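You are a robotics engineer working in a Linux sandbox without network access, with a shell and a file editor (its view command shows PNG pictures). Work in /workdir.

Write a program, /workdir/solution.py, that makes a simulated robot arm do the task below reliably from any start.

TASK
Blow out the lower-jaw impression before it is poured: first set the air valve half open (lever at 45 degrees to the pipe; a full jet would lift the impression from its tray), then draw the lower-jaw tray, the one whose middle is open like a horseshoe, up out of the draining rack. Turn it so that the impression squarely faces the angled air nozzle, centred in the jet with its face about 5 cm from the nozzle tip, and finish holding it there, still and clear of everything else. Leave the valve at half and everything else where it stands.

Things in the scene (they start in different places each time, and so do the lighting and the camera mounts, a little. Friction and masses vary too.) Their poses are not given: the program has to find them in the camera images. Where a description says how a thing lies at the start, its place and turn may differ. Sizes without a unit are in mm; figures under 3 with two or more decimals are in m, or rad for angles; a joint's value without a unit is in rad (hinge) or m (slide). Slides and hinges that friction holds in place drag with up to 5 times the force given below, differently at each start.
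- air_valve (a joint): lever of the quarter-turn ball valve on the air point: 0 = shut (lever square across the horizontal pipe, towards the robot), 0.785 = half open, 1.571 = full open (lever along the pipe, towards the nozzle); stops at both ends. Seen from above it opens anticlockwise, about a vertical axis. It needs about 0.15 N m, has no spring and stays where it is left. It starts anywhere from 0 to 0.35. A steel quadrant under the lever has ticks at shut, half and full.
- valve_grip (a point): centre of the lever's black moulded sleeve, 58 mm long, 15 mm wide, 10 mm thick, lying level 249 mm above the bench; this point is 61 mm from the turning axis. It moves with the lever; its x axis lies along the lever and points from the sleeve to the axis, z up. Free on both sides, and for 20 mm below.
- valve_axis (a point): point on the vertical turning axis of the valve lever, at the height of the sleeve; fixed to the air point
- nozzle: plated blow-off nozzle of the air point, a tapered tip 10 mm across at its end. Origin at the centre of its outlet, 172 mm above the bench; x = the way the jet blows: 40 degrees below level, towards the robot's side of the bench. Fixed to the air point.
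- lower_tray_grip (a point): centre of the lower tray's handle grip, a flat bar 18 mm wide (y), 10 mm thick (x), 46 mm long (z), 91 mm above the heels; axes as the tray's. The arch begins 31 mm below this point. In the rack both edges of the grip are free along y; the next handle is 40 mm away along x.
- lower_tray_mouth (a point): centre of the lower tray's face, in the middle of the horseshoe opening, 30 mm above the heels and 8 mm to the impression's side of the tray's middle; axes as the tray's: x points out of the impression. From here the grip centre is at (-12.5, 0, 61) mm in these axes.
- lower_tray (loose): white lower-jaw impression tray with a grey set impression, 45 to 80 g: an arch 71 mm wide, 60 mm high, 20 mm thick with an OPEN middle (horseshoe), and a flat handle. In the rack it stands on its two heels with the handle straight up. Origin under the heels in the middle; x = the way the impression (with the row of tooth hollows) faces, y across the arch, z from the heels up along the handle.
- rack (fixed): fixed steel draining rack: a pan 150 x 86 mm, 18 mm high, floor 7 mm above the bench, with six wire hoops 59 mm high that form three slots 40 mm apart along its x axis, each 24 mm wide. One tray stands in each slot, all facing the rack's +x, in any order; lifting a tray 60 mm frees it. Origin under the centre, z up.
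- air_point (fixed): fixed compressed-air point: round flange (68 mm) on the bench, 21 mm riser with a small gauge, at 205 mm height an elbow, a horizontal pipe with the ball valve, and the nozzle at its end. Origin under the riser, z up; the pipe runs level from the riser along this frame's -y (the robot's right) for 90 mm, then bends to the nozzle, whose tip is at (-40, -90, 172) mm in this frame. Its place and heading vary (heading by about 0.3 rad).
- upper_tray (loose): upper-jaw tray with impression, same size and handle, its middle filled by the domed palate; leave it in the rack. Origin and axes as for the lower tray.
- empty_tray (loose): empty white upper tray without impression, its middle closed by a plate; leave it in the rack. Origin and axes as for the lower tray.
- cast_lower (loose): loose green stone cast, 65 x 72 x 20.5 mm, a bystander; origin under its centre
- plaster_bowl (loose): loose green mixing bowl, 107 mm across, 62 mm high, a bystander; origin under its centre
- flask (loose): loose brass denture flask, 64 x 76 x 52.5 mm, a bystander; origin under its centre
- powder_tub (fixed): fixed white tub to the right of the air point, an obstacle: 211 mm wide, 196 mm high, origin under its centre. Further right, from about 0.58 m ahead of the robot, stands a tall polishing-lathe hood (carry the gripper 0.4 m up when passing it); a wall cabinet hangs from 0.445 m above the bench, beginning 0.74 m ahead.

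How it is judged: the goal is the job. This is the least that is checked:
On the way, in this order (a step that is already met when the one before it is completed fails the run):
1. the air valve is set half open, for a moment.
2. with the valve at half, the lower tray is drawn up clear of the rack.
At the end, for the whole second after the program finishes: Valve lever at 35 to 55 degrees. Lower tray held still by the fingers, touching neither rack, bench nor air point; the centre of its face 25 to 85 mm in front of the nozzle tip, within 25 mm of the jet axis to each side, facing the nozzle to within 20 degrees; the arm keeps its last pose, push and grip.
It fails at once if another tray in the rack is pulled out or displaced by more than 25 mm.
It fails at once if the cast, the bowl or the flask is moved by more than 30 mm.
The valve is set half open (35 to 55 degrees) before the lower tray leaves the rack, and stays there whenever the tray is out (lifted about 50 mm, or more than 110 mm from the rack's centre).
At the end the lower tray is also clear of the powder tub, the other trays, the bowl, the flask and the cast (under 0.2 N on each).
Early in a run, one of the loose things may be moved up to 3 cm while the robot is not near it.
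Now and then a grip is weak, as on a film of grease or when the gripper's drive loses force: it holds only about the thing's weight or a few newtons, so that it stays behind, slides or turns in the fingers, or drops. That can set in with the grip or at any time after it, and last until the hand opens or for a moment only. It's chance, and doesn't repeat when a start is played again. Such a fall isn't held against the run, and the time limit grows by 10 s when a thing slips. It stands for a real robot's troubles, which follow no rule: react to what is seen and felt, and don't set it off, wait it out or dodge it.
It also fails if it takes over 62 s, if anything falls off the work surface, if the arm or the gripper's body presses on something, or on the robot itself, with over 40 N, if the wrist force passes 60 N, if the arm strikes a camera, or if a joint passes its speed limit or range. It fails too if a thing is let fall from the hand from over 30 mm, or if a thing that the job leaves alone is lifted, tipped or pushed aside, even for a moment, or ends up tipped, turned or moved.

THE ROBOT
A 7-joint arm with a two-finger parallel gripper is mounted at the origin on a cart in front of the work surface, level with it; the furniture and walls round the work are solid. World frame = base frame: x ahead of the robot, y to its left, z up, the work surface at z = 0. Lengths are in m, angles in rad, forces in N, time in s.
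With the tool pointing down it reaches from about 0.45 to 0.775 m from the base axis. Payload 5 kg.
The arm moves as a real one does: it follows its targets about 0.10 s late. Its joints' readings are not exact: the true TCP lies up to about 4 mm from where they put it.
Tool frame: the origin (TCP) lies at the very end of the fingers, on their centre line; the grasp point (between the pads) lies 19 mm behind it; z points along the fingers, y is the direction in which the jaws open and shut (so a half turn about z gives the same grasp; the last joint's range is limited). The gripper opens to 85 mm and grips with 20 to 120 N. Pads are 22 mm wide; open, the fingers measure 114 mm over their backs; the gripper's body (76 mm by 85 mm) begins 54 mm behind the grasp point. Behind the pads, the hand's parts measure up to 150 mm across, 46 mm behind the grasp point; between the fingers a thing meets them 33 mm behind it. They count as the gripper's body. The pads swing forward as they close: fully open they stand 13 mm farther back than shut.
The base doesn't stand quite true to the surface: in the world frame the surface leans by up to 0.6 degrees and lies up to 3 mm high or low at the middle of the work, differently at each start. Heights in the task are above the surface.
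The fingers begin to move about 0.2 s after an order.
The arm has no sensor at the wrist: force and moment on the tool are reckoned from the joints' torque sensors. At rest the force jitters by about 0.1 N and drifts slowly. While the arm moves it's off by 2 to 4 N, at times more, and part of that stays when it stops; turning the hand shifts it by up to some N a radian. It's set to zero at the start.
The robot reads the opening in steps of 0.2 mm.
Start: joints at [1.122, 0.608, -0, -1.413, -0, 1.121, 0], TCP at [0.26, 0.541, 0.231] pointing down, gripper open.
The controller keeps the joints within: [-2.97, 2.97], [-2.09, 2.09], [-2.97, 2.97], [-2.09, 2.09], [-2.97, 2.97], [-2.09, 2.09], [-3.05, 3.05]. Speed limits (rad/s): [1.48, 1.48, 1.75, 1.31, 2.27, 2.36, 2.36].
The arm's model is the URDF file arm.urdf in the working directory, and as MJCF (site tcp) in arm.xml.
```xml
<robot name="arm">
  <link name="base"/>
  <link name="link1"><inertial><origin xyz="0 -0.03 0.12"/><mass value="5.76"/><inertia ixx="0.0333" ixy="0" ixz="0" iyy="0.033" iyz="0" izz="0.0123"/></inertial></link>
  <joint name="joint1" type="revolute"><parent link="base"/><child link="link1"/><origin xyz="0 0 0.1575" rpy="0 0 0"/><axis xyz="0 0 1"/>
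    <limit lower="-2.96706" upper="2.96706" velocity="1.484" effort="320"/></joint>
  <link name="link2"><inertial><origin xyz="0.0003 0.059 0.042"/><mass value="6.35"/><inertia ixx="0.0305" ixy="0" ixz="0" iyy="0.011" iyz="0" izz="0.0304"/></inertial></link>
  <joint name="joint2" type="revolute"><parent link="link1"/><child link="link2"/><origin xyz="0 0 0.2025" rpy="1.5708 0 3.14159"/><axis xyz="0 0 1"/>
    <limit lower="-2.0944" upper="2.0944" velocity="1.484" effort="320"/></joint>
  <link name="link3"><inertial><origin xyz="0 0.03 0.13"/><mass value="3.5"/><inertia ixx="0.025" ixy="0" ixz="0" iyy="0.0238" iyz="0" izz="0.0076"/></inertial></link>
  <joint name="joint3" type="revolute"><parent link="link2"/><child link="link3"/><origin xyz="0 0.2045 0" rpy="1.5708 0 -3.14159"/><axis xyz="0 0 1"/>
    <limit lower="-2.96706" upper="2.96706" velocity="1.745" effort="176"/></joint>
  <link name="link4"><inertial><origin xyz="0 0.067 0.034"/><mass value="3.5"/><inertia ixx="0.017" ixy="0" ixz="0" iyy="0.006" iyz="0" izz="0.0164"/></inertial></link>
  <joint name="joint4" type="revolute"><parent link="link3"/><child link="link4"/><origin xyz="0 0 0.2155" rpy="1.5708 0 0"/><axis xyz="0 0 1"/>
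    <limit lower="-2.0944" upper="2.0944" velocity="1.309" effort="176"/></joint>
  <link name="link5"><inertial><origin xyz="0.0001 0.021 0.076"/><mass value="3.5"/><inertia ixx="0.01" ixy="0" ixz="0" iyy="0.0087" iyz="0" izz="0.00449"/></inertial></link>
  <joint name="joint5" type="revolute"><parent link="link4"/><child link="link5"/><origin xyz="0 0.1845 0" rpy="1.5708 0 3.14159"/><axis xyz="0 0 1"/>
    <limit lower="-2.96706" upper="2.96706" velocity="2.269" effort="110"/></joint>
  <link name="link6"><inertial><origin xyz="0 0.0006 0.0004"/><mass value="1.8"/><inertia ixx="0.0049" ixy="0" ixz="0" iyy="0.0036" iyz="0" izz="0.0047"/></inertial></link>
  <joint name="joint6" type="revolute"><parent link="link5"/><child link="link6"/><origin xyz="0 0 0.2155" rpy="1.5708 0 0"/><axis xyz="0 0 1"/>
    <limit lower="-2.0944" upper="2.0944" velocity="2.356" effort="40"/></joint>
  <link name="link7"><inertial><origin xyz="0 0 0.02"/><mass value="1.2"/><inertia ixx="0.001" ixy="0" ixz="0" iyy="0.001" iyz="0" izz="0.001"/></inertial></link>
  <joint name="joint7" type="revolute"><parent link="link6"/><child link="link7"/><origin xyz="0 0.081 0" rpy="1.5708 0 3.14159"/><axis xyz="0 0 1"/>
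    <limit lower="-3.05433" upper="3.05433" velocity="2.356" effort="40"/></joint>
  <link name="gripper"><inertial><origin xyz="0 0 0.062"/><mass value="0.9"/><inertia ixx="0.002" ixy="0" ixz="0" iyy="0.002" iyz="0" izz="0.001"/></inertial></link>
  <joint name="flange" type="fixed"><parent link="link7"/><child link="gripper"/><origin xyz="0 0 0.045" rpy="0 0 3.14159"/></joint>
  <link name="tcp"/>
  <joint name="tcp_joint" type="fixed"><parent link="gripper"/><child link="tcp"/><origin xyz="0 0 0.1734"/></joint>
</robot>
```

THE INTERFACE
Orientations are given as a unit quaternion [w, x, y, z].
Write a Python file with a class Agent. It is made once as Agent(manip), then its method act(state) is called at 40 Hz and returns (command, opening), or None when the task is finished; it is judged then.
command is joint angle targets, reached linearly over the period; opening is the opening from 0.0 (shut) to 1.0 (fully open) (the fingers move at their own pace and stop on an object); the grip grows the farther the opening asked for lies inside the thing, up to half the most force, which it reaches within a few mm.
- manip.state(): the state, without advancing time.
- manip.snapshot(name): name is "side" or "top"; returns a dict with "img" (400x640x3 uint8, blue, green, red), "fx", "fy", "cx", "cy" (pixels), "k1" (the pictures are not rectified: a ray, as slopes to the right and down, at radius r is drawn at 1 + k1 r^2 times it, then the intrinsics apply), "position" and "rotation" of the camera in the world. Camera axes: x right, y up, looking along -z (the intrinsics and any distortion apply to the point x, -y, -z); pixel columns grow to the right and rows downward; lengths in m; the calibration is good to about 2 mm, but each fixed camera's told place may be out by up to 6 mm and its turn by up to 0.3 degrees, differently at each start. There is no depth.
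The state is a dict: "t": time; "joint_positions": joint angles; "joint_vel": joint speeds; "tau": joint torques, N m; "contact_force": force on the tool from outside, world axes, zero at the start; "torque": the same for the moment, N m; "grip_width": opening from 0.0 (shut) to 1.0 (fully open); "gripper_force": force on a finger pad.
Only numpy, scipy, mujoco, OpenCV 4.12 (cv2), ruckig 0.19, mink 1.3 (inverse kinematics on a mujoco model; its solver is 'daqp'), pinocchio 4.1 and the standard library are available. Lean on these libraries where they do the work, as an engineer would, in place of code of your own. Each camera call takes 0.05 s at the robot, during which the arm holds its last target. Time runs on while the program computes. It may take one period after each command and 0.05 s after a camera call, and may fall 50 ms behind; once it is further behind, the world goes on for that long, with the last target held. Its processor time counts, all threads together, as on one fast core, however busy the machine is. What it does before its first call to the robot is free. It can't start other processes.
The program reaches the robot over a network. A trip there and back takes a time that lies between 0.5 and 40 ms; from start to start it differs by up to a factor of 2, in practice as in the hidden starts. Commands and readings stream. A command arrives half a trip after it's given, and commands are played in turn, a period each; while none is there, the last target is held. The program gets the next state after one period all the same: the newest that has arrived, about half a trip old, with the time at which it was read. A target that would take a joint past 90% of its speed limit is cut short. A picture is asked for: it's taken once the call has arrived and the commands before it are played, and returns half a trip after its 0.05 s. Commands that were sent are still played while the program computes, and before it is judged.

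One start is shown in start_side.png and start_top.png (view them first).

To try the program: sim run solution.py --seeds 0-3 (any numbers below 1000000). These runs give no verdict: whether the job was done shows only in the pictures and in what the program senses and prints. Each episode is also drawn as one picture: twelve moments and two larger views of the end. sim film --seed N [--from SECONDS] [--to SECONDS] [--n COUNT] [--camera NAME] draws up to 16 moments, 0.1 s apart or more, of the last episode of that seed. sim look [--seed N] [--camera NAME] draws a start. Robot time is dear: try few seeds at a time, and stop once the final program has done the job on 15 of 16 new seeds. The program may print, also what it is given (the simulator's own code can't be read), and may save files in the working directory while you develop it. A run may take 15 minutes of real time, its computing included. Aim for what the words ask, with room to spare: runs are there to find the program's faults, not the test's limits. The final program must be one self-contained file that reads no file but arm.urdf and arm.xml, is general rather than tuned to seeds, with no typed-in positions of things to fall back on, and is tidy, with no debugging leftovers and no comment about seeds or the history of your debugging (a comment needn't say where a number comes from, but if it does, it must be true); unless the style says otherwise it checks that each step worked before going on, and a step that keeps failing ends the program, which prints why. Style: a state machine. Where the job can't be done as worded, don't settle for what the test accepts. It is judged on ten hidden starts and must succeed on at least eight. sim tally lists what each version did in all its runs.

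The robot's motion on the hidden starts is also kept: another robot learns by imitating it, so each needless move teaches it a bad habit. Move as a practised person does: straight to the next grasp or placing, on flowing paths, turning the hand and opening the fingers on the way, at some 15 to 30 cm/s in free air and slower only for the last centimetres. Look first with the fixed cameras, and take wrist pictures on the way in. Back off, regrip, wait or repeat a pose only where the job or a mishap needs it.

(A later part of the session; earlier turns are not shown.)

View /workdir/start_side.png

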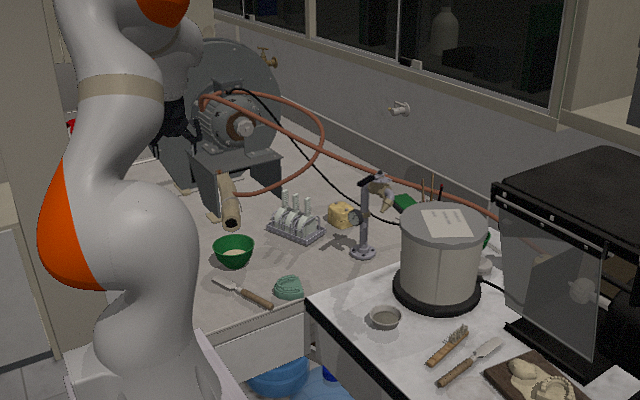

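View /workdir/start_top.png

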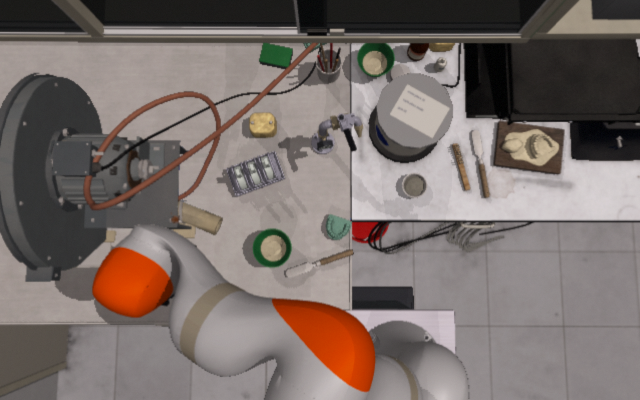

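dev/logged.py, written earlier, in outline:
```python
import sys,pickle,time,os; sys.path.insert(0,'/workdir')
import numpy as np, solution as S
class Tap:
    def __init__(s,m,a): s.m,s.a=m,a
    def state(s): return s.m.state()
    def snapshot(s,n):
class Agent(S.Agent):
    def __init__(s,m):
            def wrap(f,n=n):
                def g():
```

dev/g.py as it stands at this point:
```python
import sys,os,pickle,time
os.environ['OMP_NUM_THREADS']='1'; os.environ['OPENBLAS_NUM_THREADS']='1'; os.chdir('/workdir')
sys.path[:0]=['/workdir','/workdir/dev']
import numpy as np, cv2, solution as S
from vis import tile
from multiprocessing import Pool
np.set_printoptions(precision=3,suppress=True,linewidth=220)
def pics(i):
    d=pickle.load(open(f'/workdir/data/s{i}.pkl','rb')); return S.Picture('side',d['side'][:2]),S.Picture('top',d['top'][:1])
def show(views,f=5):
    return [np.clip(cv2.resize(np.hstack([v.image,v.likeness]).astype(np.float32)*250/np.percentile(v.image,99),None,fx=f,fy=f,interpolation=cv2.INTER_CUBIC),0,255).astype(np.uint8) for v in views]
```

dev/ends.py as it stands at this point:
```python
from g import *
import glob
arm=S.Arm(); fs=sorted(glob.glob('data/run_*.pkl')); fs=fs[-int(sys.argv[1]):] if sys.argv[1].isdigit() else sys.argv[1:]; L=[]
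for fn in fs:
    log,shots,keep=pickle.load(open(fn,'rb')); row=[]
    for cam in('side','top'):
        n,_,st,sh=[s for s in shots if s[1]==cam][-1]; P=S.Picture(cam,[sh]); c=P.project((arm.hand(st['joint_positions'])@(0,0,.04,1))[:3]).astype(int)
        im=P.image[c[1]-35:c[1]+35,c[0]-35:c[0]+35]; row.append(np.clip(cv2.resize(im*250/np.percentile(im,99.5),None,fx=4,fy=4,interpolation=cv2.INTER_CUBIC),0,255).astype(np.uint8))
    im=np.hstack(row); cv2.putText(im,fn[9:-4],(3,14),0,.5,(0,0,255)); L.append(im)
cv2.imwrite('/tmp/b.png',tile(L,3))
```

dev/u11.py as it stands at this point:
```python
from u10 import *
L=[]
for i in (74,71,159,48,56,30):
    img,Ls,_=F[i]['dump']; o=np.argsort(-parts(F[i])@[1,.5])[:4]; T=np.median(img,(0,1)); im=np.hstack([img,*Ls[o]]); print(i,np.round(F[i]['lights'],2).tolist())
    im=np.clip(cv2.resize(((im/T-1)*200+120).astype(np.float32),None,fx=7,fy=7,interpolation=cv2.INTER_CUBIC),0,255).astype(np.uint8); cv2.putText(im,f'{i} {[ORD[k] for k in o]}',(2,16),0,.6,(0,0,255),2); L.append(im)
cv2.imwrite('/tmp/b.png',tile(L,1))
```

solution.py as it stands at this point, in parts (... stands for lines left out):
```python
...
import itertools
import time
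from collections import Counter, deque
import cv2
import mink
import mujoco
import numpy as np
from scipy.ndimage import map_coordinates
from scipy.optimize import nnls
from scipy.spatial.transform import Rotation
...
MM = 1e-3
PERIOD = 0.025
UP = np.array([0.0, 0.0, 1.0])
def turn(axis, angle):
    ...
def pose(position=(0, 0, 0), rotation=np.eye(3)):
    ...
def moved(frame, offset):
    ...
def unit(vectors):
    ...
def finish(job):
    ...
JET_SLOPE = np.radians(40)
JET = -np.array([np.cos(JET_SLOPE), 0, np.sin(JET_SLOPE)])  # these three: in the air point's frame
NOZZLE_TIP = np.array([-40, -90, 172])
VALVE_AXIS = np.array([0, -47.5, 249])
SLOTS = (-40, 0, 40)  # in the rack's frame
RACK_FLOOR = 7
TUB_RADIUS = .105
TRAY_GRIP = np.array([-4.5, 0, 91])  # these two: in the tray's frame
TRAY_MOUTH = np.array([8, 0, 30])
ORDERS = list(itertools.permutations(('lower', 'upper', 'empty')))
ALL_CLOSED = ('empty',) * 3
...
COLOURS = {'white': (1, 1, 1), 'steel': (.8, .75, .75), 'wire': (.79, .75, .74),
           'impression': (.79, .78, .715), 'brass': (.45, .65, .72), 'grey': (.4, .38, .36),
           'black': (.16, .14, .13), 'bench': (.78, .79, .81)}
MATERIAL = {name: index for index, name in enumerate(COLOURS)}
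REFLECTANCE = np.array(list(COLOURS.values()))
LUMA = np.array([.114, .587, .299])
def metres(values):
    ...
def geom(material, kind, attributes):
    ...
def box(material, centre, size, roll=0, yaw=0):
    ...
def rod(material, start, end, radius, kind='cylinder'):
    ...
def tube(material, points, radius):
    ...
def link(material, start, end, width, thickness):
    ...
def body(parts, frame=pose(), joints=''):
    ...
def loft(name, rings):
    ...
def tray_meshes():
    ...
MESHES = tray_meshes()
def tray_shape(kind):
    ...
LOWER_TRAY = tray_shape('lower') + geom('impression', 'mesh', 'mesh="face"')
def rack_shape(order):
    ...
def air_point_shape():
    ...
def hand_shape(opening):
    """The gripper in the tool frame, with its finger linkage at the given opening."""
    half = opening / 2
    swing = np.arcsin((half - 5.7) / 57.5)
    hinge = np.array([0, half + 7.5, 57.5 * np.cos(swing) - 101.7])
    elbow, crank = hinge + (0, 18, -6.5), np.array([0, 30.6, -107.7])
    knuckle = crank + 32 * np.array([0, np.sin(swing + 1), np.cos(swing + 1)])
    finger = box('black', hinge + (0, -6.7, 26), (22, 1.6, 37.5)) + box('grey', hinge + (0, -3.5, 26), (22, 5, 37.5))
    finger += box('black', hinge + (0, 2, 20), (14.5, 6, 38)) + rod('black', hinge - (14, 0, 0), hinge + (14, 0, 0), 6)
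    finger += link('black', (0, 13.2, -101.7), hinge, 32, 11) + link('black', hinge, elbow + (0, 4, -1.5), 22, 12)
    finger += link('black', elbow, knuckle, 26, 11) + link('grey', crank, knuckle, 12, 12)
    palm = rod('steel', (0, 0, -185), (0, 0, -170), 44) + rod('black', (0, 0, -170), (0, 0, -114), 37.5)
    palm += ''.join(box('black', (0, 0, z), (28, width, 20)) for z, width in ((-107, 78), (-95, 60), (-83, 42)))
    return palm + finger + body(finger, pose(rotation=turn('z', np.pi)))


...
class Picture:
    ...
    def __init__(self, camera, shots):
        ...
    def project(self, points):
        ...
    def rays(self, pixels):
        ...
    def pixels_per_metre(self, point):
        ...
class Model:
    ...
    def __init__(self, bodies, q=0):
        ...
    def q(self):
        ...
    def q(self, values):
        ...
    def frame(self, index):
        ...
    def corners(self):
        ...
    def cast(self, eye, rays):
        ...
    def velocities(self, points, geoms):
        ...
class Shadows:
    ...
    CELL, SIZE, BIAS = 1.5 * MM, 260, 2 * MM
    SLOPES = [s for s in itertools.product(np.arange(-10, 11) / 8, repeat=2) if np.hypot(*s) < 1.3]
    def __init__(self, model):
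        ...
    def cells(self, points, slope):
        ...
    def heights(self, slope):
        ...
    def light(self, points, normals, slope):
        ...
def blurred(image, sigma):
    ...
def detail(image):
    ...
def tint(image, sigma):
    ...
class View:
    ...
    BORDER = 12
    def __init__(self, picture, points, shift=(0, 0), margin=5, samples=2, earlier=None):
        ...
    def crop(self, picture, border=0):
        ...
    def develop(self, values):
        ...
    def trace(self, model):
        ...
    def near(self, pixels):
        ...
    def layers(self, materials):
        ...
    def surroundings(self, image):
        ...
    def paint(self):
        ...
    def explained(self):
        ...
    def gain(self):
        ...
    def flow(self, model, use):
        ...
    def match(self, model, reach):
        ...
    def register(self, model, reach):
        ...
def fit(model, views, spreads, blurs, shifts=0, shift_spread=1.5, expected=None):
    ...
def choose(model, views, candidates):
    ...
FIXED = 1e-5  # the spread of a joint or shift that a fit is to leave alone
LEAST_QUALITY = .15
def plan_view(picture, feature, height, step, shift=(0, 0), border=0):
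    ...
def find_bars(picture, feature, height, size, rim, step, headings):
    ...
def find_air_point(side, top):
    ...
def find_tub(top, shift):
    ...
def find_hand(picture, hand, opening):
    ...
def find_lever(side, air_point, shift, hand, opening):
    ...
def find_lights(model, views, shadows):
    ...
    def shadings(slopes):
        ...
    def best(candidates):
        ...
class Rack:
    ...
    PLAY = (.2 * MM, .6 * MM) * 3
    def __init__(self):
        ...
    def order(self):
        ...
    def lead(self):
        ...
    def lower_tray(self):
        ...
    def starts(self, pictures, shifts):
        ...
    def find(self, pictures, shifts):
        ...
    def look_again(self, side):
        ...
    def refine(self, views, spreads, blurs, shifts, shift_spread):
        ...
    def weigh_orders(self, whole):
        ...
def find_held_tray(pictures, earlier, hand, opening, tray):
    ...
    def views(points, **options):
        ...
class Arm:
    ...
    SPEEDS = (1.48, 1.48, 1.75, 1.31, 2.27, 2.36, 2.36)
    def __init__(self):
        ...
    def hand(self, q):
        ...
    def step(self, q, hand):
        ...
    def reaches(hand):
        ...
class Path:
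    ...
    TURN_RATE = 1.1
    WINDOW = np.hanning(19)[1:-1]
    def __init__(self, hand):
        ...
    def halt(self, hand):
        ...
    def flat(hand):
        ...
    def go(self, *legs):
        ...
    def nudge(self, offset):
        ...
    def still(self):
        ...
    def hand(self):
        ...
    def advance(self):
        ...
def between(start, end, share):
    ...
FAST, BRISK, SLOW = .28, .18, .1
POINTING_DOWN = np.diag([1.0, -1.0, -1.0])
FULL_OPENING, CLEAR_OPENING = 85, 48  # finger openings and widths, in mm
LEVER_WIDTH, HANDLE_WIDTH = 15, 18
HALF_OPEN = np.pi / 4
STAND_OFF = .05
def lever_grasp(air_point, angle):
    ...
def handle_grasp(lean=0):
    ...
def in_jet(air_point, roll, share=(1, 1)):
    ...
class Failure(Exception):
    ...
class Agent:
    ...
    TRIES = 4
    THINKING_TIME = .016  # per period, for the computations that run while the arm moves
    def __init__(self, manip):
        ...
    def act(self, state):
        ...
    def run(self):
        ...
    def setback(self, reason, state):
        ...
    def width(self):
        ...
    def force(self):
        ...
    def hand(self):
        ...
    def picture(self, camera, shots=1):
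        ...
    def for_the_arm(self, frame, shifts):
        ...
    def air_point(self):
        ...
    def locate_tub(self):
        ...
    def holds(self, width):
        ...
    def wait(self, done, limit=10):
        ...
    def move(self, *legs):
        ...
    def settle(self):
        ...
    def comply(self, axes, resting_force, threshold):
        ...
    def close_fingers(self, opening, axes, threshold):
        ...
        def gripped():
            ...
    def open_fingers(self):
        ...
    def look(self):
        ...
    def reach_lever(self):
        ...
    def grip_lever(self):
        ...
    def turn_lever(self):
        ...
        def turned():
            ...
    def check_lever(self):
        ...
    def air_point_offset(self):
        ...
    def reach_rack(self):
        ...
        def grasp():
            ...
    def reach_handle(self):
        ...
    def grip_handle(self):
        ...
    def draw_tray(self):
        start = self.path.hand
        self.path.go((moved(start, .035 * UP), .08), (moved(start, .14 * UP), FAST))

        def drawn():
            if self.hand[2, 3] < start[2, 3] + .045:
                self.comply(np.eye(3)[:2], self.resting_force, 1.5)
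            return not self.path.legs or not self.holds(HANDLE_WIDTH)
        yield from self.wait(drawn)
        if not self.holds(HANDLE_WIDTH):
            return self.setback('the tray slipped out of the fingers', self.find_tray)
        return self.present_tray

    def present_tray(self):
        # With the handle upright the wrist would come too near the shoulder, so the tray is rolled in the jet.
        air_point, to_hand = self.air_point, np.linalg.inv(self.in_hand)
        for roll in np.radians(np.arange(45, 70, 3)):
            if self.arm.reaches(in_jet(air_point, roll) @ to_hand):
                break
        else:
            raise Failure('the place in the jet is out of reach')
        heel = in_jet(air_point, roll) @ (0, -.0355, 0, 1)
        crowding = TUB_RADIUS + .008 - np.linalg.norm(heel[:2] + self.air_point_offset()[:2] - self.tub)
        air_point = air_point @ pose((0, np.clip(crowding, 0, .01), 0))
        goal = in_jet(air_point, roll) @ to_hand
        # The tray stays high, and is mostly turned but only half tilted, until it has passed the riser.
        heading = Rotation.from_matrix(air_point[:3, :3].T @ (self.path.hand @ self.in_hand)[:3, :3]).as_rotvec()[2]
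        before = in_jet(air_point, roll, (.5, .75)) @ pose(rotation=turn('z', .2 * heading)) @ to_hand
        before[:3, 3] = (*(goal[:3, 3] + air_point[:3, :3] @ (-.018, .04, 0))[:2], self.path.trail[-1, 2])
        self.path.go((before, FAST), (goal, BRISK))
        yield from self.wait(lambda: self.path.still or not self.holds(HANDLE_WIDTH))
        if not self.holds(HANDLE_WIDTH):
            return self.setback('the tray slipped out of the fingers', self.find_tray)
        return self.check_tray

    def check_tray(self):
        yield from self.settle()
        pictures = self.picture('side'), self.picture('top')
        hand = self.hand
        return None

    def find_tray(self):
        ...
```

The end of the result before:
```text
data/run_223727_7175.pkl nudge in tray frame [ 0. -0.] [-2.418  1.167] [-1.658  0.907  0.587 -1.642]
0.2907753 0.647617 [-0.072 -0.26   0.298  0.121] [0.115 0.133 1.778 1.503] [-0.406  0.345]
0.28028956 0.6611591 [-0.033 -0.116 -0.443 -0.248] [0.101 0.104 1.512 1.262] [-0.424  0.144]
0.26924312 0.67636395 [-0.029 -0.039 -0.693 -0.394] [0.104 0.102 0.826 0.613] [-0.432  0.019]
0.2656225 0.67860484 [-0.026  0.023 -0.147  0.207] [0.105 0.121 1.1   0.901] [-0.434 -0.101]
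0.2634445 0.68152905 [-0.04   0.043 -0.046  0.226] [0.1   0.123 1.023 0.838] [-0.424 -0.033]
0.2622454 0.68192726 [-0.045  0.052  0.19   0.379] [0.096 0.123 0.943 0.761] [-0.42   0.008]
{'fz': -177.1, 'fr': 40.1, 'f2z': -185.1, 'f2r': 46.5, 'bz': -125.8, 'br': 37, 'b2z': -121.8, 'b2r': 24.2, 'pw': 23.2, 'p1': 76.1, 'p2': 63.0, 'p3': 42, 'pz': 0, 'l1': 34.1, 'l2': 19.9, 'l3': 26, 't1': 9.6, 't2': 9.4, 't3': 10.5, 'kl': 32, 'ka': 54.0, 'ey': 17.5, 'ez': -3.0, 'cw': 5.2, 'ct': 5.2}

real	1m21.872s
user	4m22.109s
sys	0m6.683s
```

```bash
cd /workdir && export OMP_NUM_THREADS=1 && python - <<'E'
s=open('solution.py').read()
def rep(a,b,new):
    global s
    i=s.index(a); j=s.index(b,i) if b else len(s); s=s[:i]+new+s[j:]
rep("    elbow, crank = hinge","    return palm + finger",'''    elbow, crank = hinge + (0, 17.5, -3), np.array([0, 30.6, -107.7])
    knuckle = crank + 32 * np.array([0, np.sin(swing + 1.08), np.cos(swing + 1.08)])
    finger = box('black', hinge + (0, -6.7, 26), (22, 1.6, 37.5)) + box('grey', hinge + (0, -3.5, 26), (22, 5, 37.5))
    finger += box('black', hinge + (0, 2, 20), (14.5, 6, 38)) + rod('black', hinge - (14, 0, 0), hinge + (14, 0, 0), 6)
    finger += link('black', (0, 13.2, -101.7), hinge, 34, 9.6) + link('black', hinge, elbow + (0, 4, -1.5), 20, 9.4)
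    finger += link('black', elbow, knuckle, 26, 10.5) + link('grey', crank, knuckle, 6, 6)
    palm = ''.join(rod(material, (0, 0, -200), (0, 0, z), radius) for material, z, radius in
                   (('steel', -185, 46.5), ('steel', -177, 40), ('black', -126, 37), ('black', -122, 24)))
    palm += ''.join(box('black', (0, 0, z), (23, width, 20)) for z, width in ((-107, 76), (-95, 63), (-83, 42)))
''')
s=s.replace("moved(start, .14 * UP)","moved(start, .15 * UP)")
open('solution.py','w').write(s)
E
cat > dev/drops.py <<'E'
# Development only: lets the tray go during the carry, to see how a dropped tray lies.
import sys; sys.path.insert(0,'/workdir/dev')
import logged, solution as S, numpy as np
class Agent(logged.Agent):
    t0=None
    def act(s,st):
        r=super().act(st)
        if r and s.name in('present_tray','check_tray'):
            if s.t0 is None: s.t0=st['t']+{.64:.5,.59:1.2,.55:2.4,.58:1.8}.get(round(s.air_joints[0],2),2.); print('drop at',s.t0)
            if st['t']>s.t0: return r[0],(18.7 if st['t']<s.t0+.5 else 9)/85
        return r
    def find_tray(s):
        s.path.go(); yield from s.settle(); s.opening=85
        h=s.path.hand; m=S.between(h,s.home,.3); m[2,3]=.3
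        yield from s.move((S.moved(h@S.pose((0,0,-.04)),.03*S.UP),.2),(m,.28),(s.home,.28)); yield from s.settle()
        s.picture('side',2); s.picture('top',2)
E
sim run dev/drops.py --seeds 30,74,90,159 | grep -v "[rc][eh].*w=.*jobs"
cat > dev/v9.py <<'E'
from g import *
import glob
fs=sorted(glob.glob('data/run_*.pkl'))[-4:]; L=[]
for fn in fs:
    log,shots,keep=pickle.load(open(fn,'rb'))
    for cam in('side','top'):
        ss=[s[3] for s in shots if s[1]==cam]; P=S.Picture(cam,ss[-1:]); E=S.Picture(cam,ss[:1]); c=P.project(np.array([.53,.27,.05])).astype(int)
        for im in (P.image*250/np.percentile(P.image,99),abs(np.log(P.image+10)-np.log(E.image+10))*600): L.append(np.clip(cv2.resize(im[c[1]-60:c[1]+60,c[0]-80:c[0]+80],None,fx=3,fy=3,interpolation=cv2.INTER_CUBIC),0,255).astype(np.uint8))
cv2.imwrite('/tmp/b.png',tile(L,4))
E
python dev/v9.py
```

View /tmp/b.png

```text
seed 30: ran (15.85 s, 0.37 s of it while the program computed)
  peaks (forces smoothed over 0.04 s; joint_speed as a share of its limit): {'wrist_N': 19.31, 'joint_speed': 0.6}
  printed:
    0.00 look w=85.1 lever=0.000 jobs=0
    2.69 grip_lever w=47.9 lever=0.213 jobs=1
    3.60 turn_lever w=14.3 lever=0.213 jobs=1
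    7.36 grip_handle w=47.9 lever=0.787 jobs=0
    8.73 draw_tray w=17.1 lever=0.787 jobs=0
    drop at 10.0833
    At 10.9 s: the tray slipped out of the fingers.
    10.86 find_tray w=14.0 lever=0.787 jobs=0
    Done: the valve is half open and the lower tray is held in the jet.
    air [ 0.642  0.257 -0.094  0.213] order ('empty', 'lower', 'upper') lead 29 q 0.51 hand [-1.46909928 -0.86113723]
    data/run_224083_30376.pkl
seed 74: ran (14.33 s, 0.47 s of it while the program computed)
  peaks (forces smoothed over 0.04 s; joint_speed as a share of its limit): {'wrist_N': 17.64, 'joint_speed': 0.67}
  printed:
    0.00 look w=85.1 lever=0.000 jobs=0
    2.75 grip_lever w=47.9 lever=0.121 jobs=1
    3.71 turn_lever w=14.5 lever=0.121 jobs=1
    7.56 grip_handle w=47.9 lever=0.782 jobs=0
    8.66 draw_tray w=17.1 lever=0.782 jobs=0
    drop at 11.5083
    Done: the valve is half open and the lower tray is held in the jet.
    air [0.595 0.231 0.001 0.121] order ('upper', 'lower', 'empty') lead 33 q 0.46 hand [ 1.90642488 -1.49318926]
    data/run_224085_30379.pkl
seed 90: ran (13.87 s, 0.5 s of it while the program computed)
  peaks (forces smoothed over 0.04 s; joint_speed as a share of its limit): {'wrist_N': 12.87, 'joint_speed': 0.68}
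  printed:
    0.00 look w=85.1 lever=0.000 jobs=0
    2.72 grip_lever w=47.9 lever=0.130 jobs=1
    3.67 turn_lever w=14.3 lever=0.130 jobs=2
    7.54 grip_handle w=47.9 lever=0.785 jobs=0
    8.32 draw_tray w=17.1 lever=0.785 jobs=0
    drop at 11.5667
    Done: the valve is half open and the lower tray is held in the jet.
    air [ 0.553  0.22  -0.021  0.13 ] order ('upper', 'empty', 'lower') lead 131 q 0.21 hand [-2.36198429  1.41518809]
    data/run_224077_30381.pkl
seed 159: ran (13.8 s, 0.4 s of it while the program computed)
  peaks (forces smoothed over 0.04 s; joint_speed as a share of its limit): {'wrist_N': 25.3, 'joint_speed': 0.81}
  printed:
    0.00 look w=85.1 lever=0.000 jobs=0
    2.84 grip_lever w=47.9 lever=0.261 jobs=1
    3.77 turn_lever w=14.5 lever=0.261 jobs=1
    7.48 grip_handle w=47.9 lever=0.766 jobs=0
    8.48 draw_tray w=17.1 lever=0.766 jobs=0
    drop at 11.1333
    Done: the valve is half open and the lower tray is held in the jet.
    air [0.576 0.228 0.255 0.261] order ('upper', 'empty', 'lower') lead 85 q 0.61 hand [-2.41077679 -0.65204627]
    data/run_224075_30380.pkl
seed 30 drawn, picture: /workdir/pics/film_24_30.png
seed 74 drawn, picture: /workdir/pics/film_24_74.png
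seed 90 drawn, picture: /workdir/pics/film_24_90.png
seed 159 drawn, picture: /workdir/pics/film_24_159.png
4 run
```

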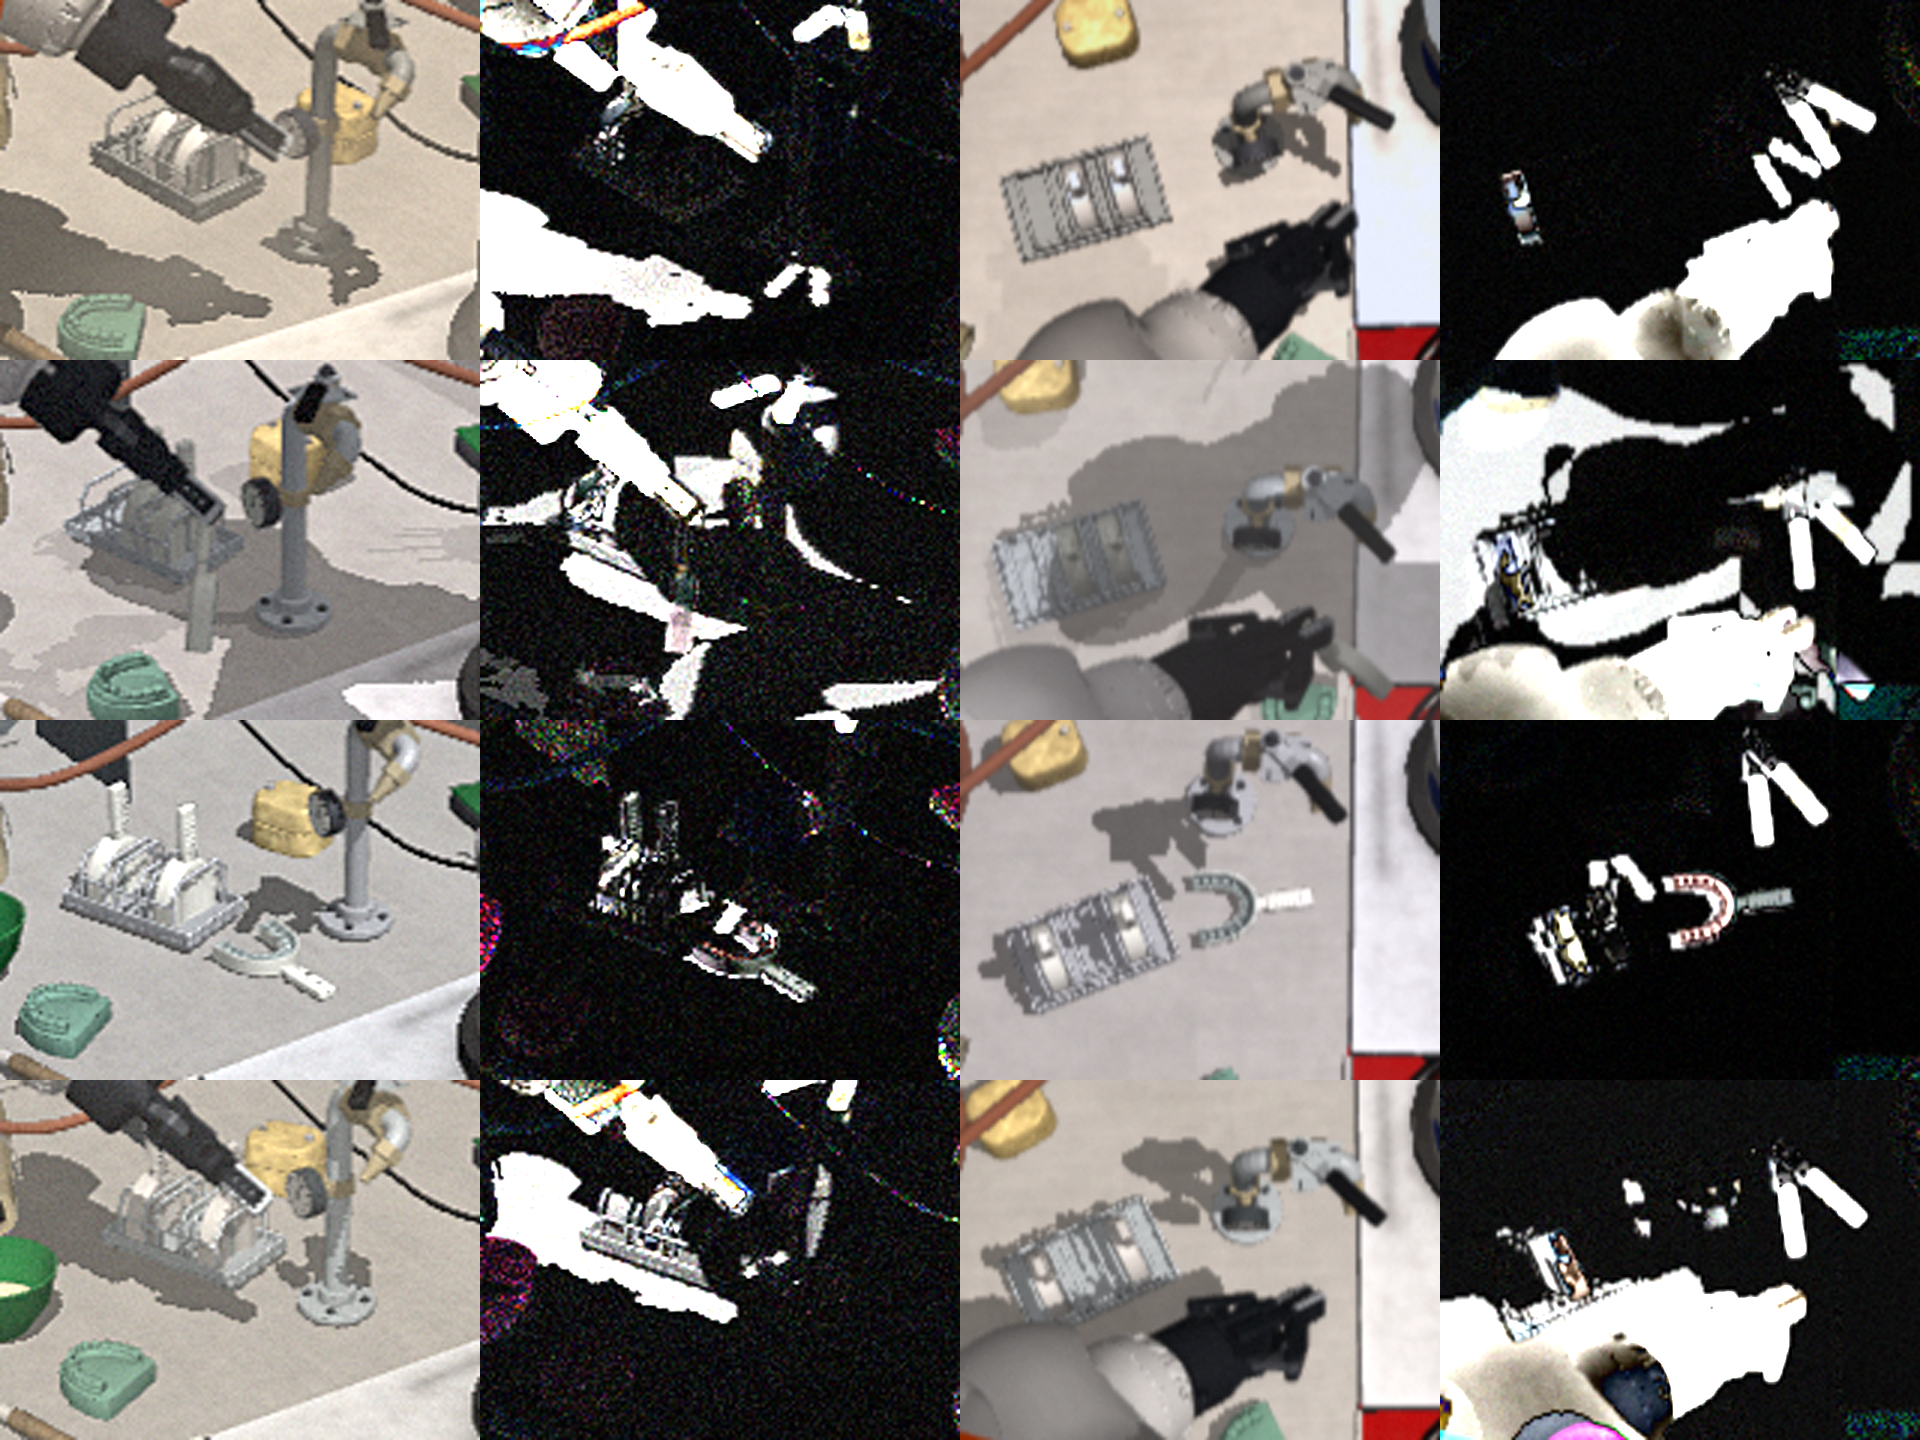

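```bash
cd /workdir && python -c "
import cv2,numpy as np
cv2.imwrite('/tmp/b.png',np.vstack([cv2.imread(f'pics/film_24_{s}.png')[675:] for s in (74,90,159)]))"; sim film --seed 74 --from 11.5 --to 13.1 --n 16 --camera side
```

View /tmp/b.png

```text
picture: /workdir/pics/part_1_74.png
```

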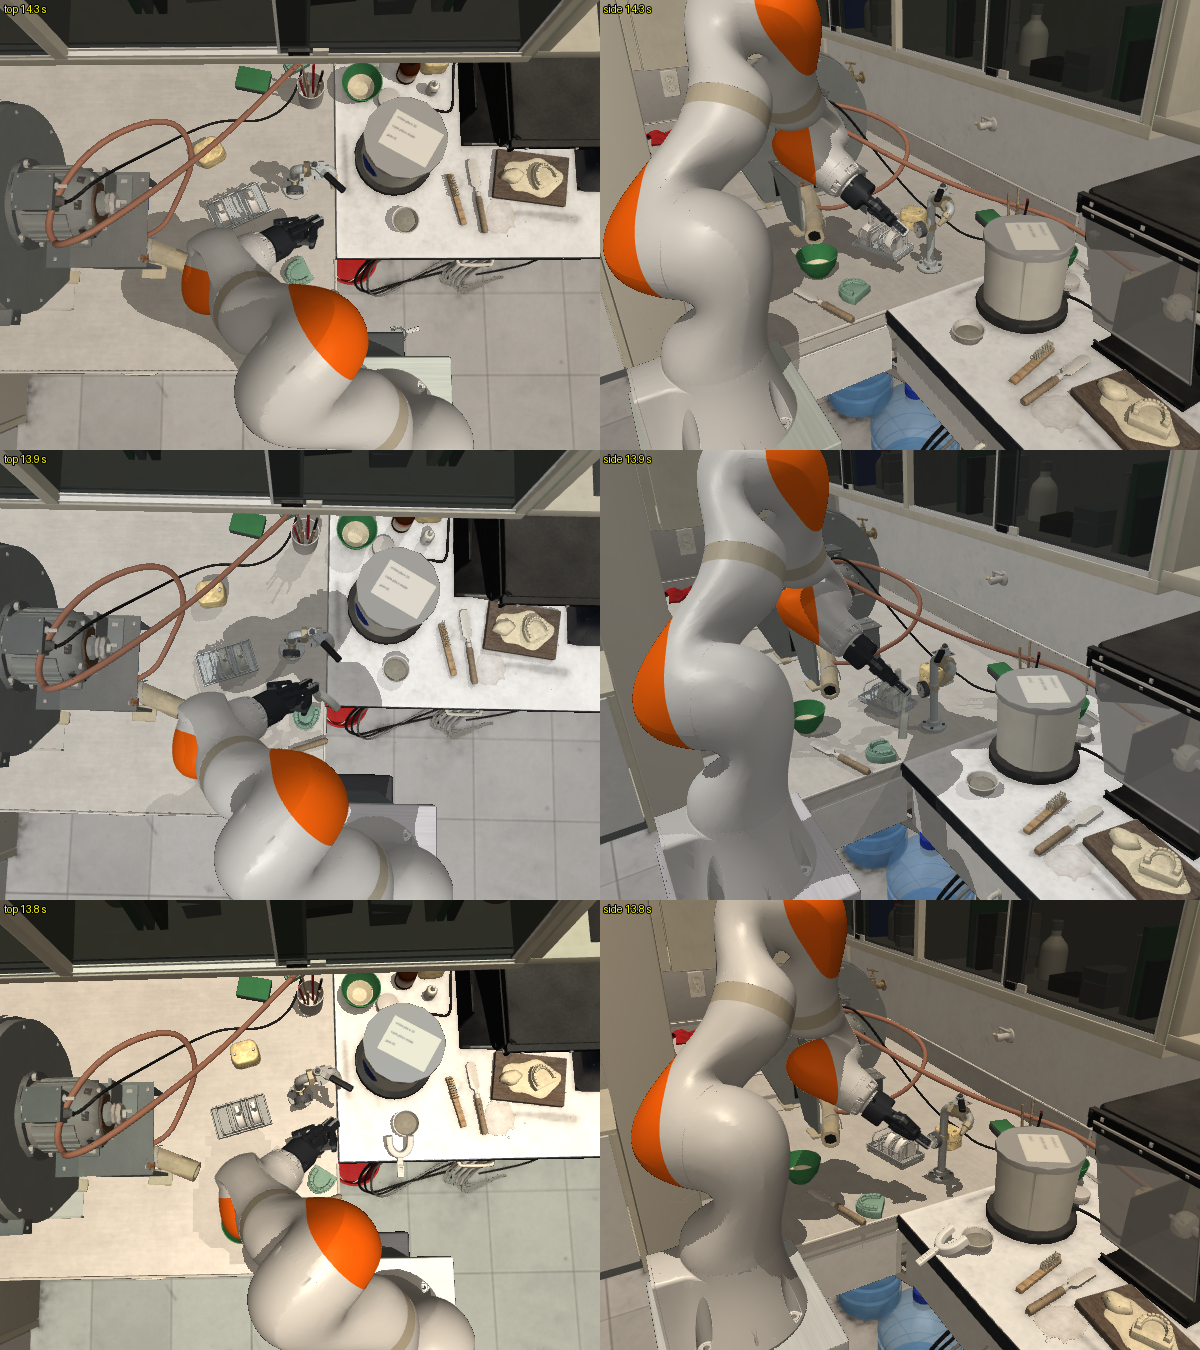

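View /workdir/pics/part_1_74.png

```bash
cd /workdir && python -c "
import pickle,glob
for f in sorted(glob.glob('data/run_*.pkl'))[-4:]:
    log=pickle.load(open(f,'rb'))[0]; print(f,[(round(l[1]['t'],2),round(l[1]['grip_width']*85,1),round(l[1]['gripper_force'],1)) for l in log if l[1]['t']>10.1 and l[1]['gripper_force']<50][:36:2])
"; sim tally
```

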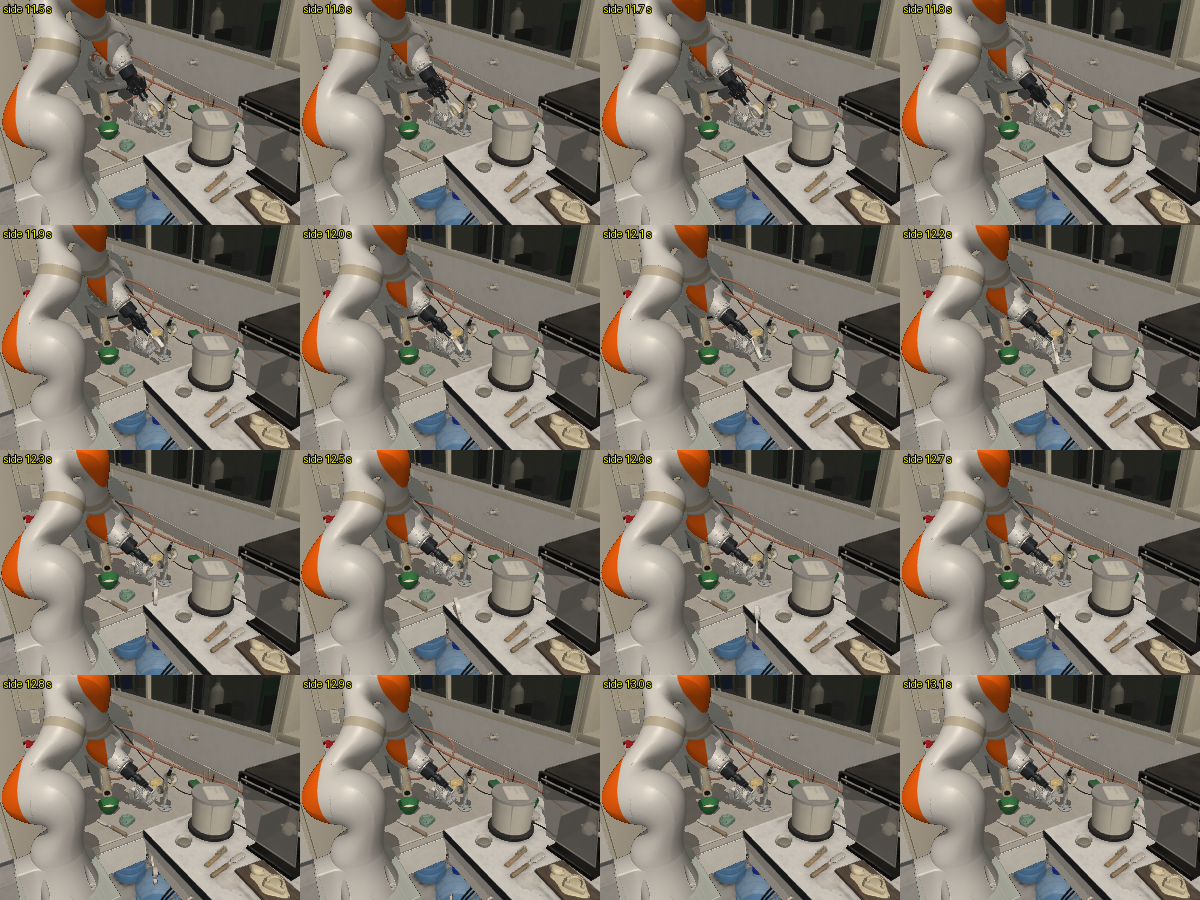

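```text
data/run_224075_30380.pkl [(11.41, 18.1, 2.6), (11.46, 18.6, 0.1), (11.51, 18.8, 0.2), (11.56, 18.8, 0.1), (11.61, 18.8, 0.3), (11.66, 18.8, 2.5), (11.71, 18.8, 0.1), (11.76, 18.8, 0.0), (11.81, 18.8, 0.3), (11.86, 18.8, 0.0), (11.91, 14.0, 0.0), (11.96, 9.3, 0.0), (12.01, 9.1, 0.0), (12.06, 9.1, 0.0), (12.11, 9.1, 0.0), (12.16, 9.1, 0.0), (12.21, 9.1, 0.0), (12.26, 9.1, 0.0)]
data/run_224077_30381.pkl [(11.84, 17.5, 25.5), (11.89, 18.6, 0.0), (11.94, 18.8, 0.0), (11.99, 18.8, 0.5), (12.04, 18.8, 2.4), (12.09, 18.8, 0.1), (12.14, 18.8, 0.1), (12.19, 18.8, 1.5), (12.24, 18.8, 0.0), (12.29, 18.8, 1.2)]
data/run_224083_30376.pkl [(10.36, 18.1, 1.6), (10.41, 18.6, 0.0), (10.46, 18.8, 0.0), (10.51, 18.8, 0.0), (10.56, 18.8, 0.0), (10.61, 18.8, 0.0), (10.66, 18.8, 0.0), (10.71, 18.8, 0.0), (10.76, 18.8, 0.0), (10.81, 18.8, 0.0), (10.86, 14.0, 0.0), (10.91, 9.3, 0.0), (10.96, 9.1, 0.0), (11.01, 9.1, 0.0), (11.06, 9.1, 0.0), (11.11, 9.1, 0.0), (11.16, 9.1, 0.0), (11.21, 9.1, 0.0)]
data/run_224085_30379.pkl [(11.78, 17.5, 27.3), (11.83, 18.6, 0.0), (11.88, 18.8, 0.1), (11.93, 18.8, 0.3), (11.98, 18.8, 2.2), (12.03, 18.8, 1.1), (12.08, 18.8, 0.0), (12.13, 18.8, 4.6), (12.18, 18.8, 0.0), (12.23, 18.8, 0.0), (12.28, 15.1, 0.0), (12.33, 9.5, 0.0), (12.38, 9.1, 0.0), (12.43, 9.1, 0.0), (12.48, 9.1, 0.0), (12.53, 9.1, 0.0), (12.58, 9.1, 0.0), (12.63, 9.1, 0.0)]
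version 1, dev/grab.py: 13 runs, on seeds 0-12; peak wrist force 0 N, highest fall 0 mm, largest shift of a thing to be left alone 0 mm
version 2, dev/closeup.py: 1 runs, on seeds 3; peak wrist force 26 N, highest fall 0 mm, largest shift of a thing to be left alone 0 mm
version 3, dev/logged.py: 6 runs, on seeds 30,56,74,76,90,159; peak wrist force 26 N, highest fall 0 mm, largest shift of a thing to be left alone 276 mm
version 4, dev/drops.py: 4 runs, on seeds 30,74,90,159; peak wrist force 25 N, highest fall 629 mm, largest shift of a thing to be left alone 3 mm
The program as it stands hasn't run.
```

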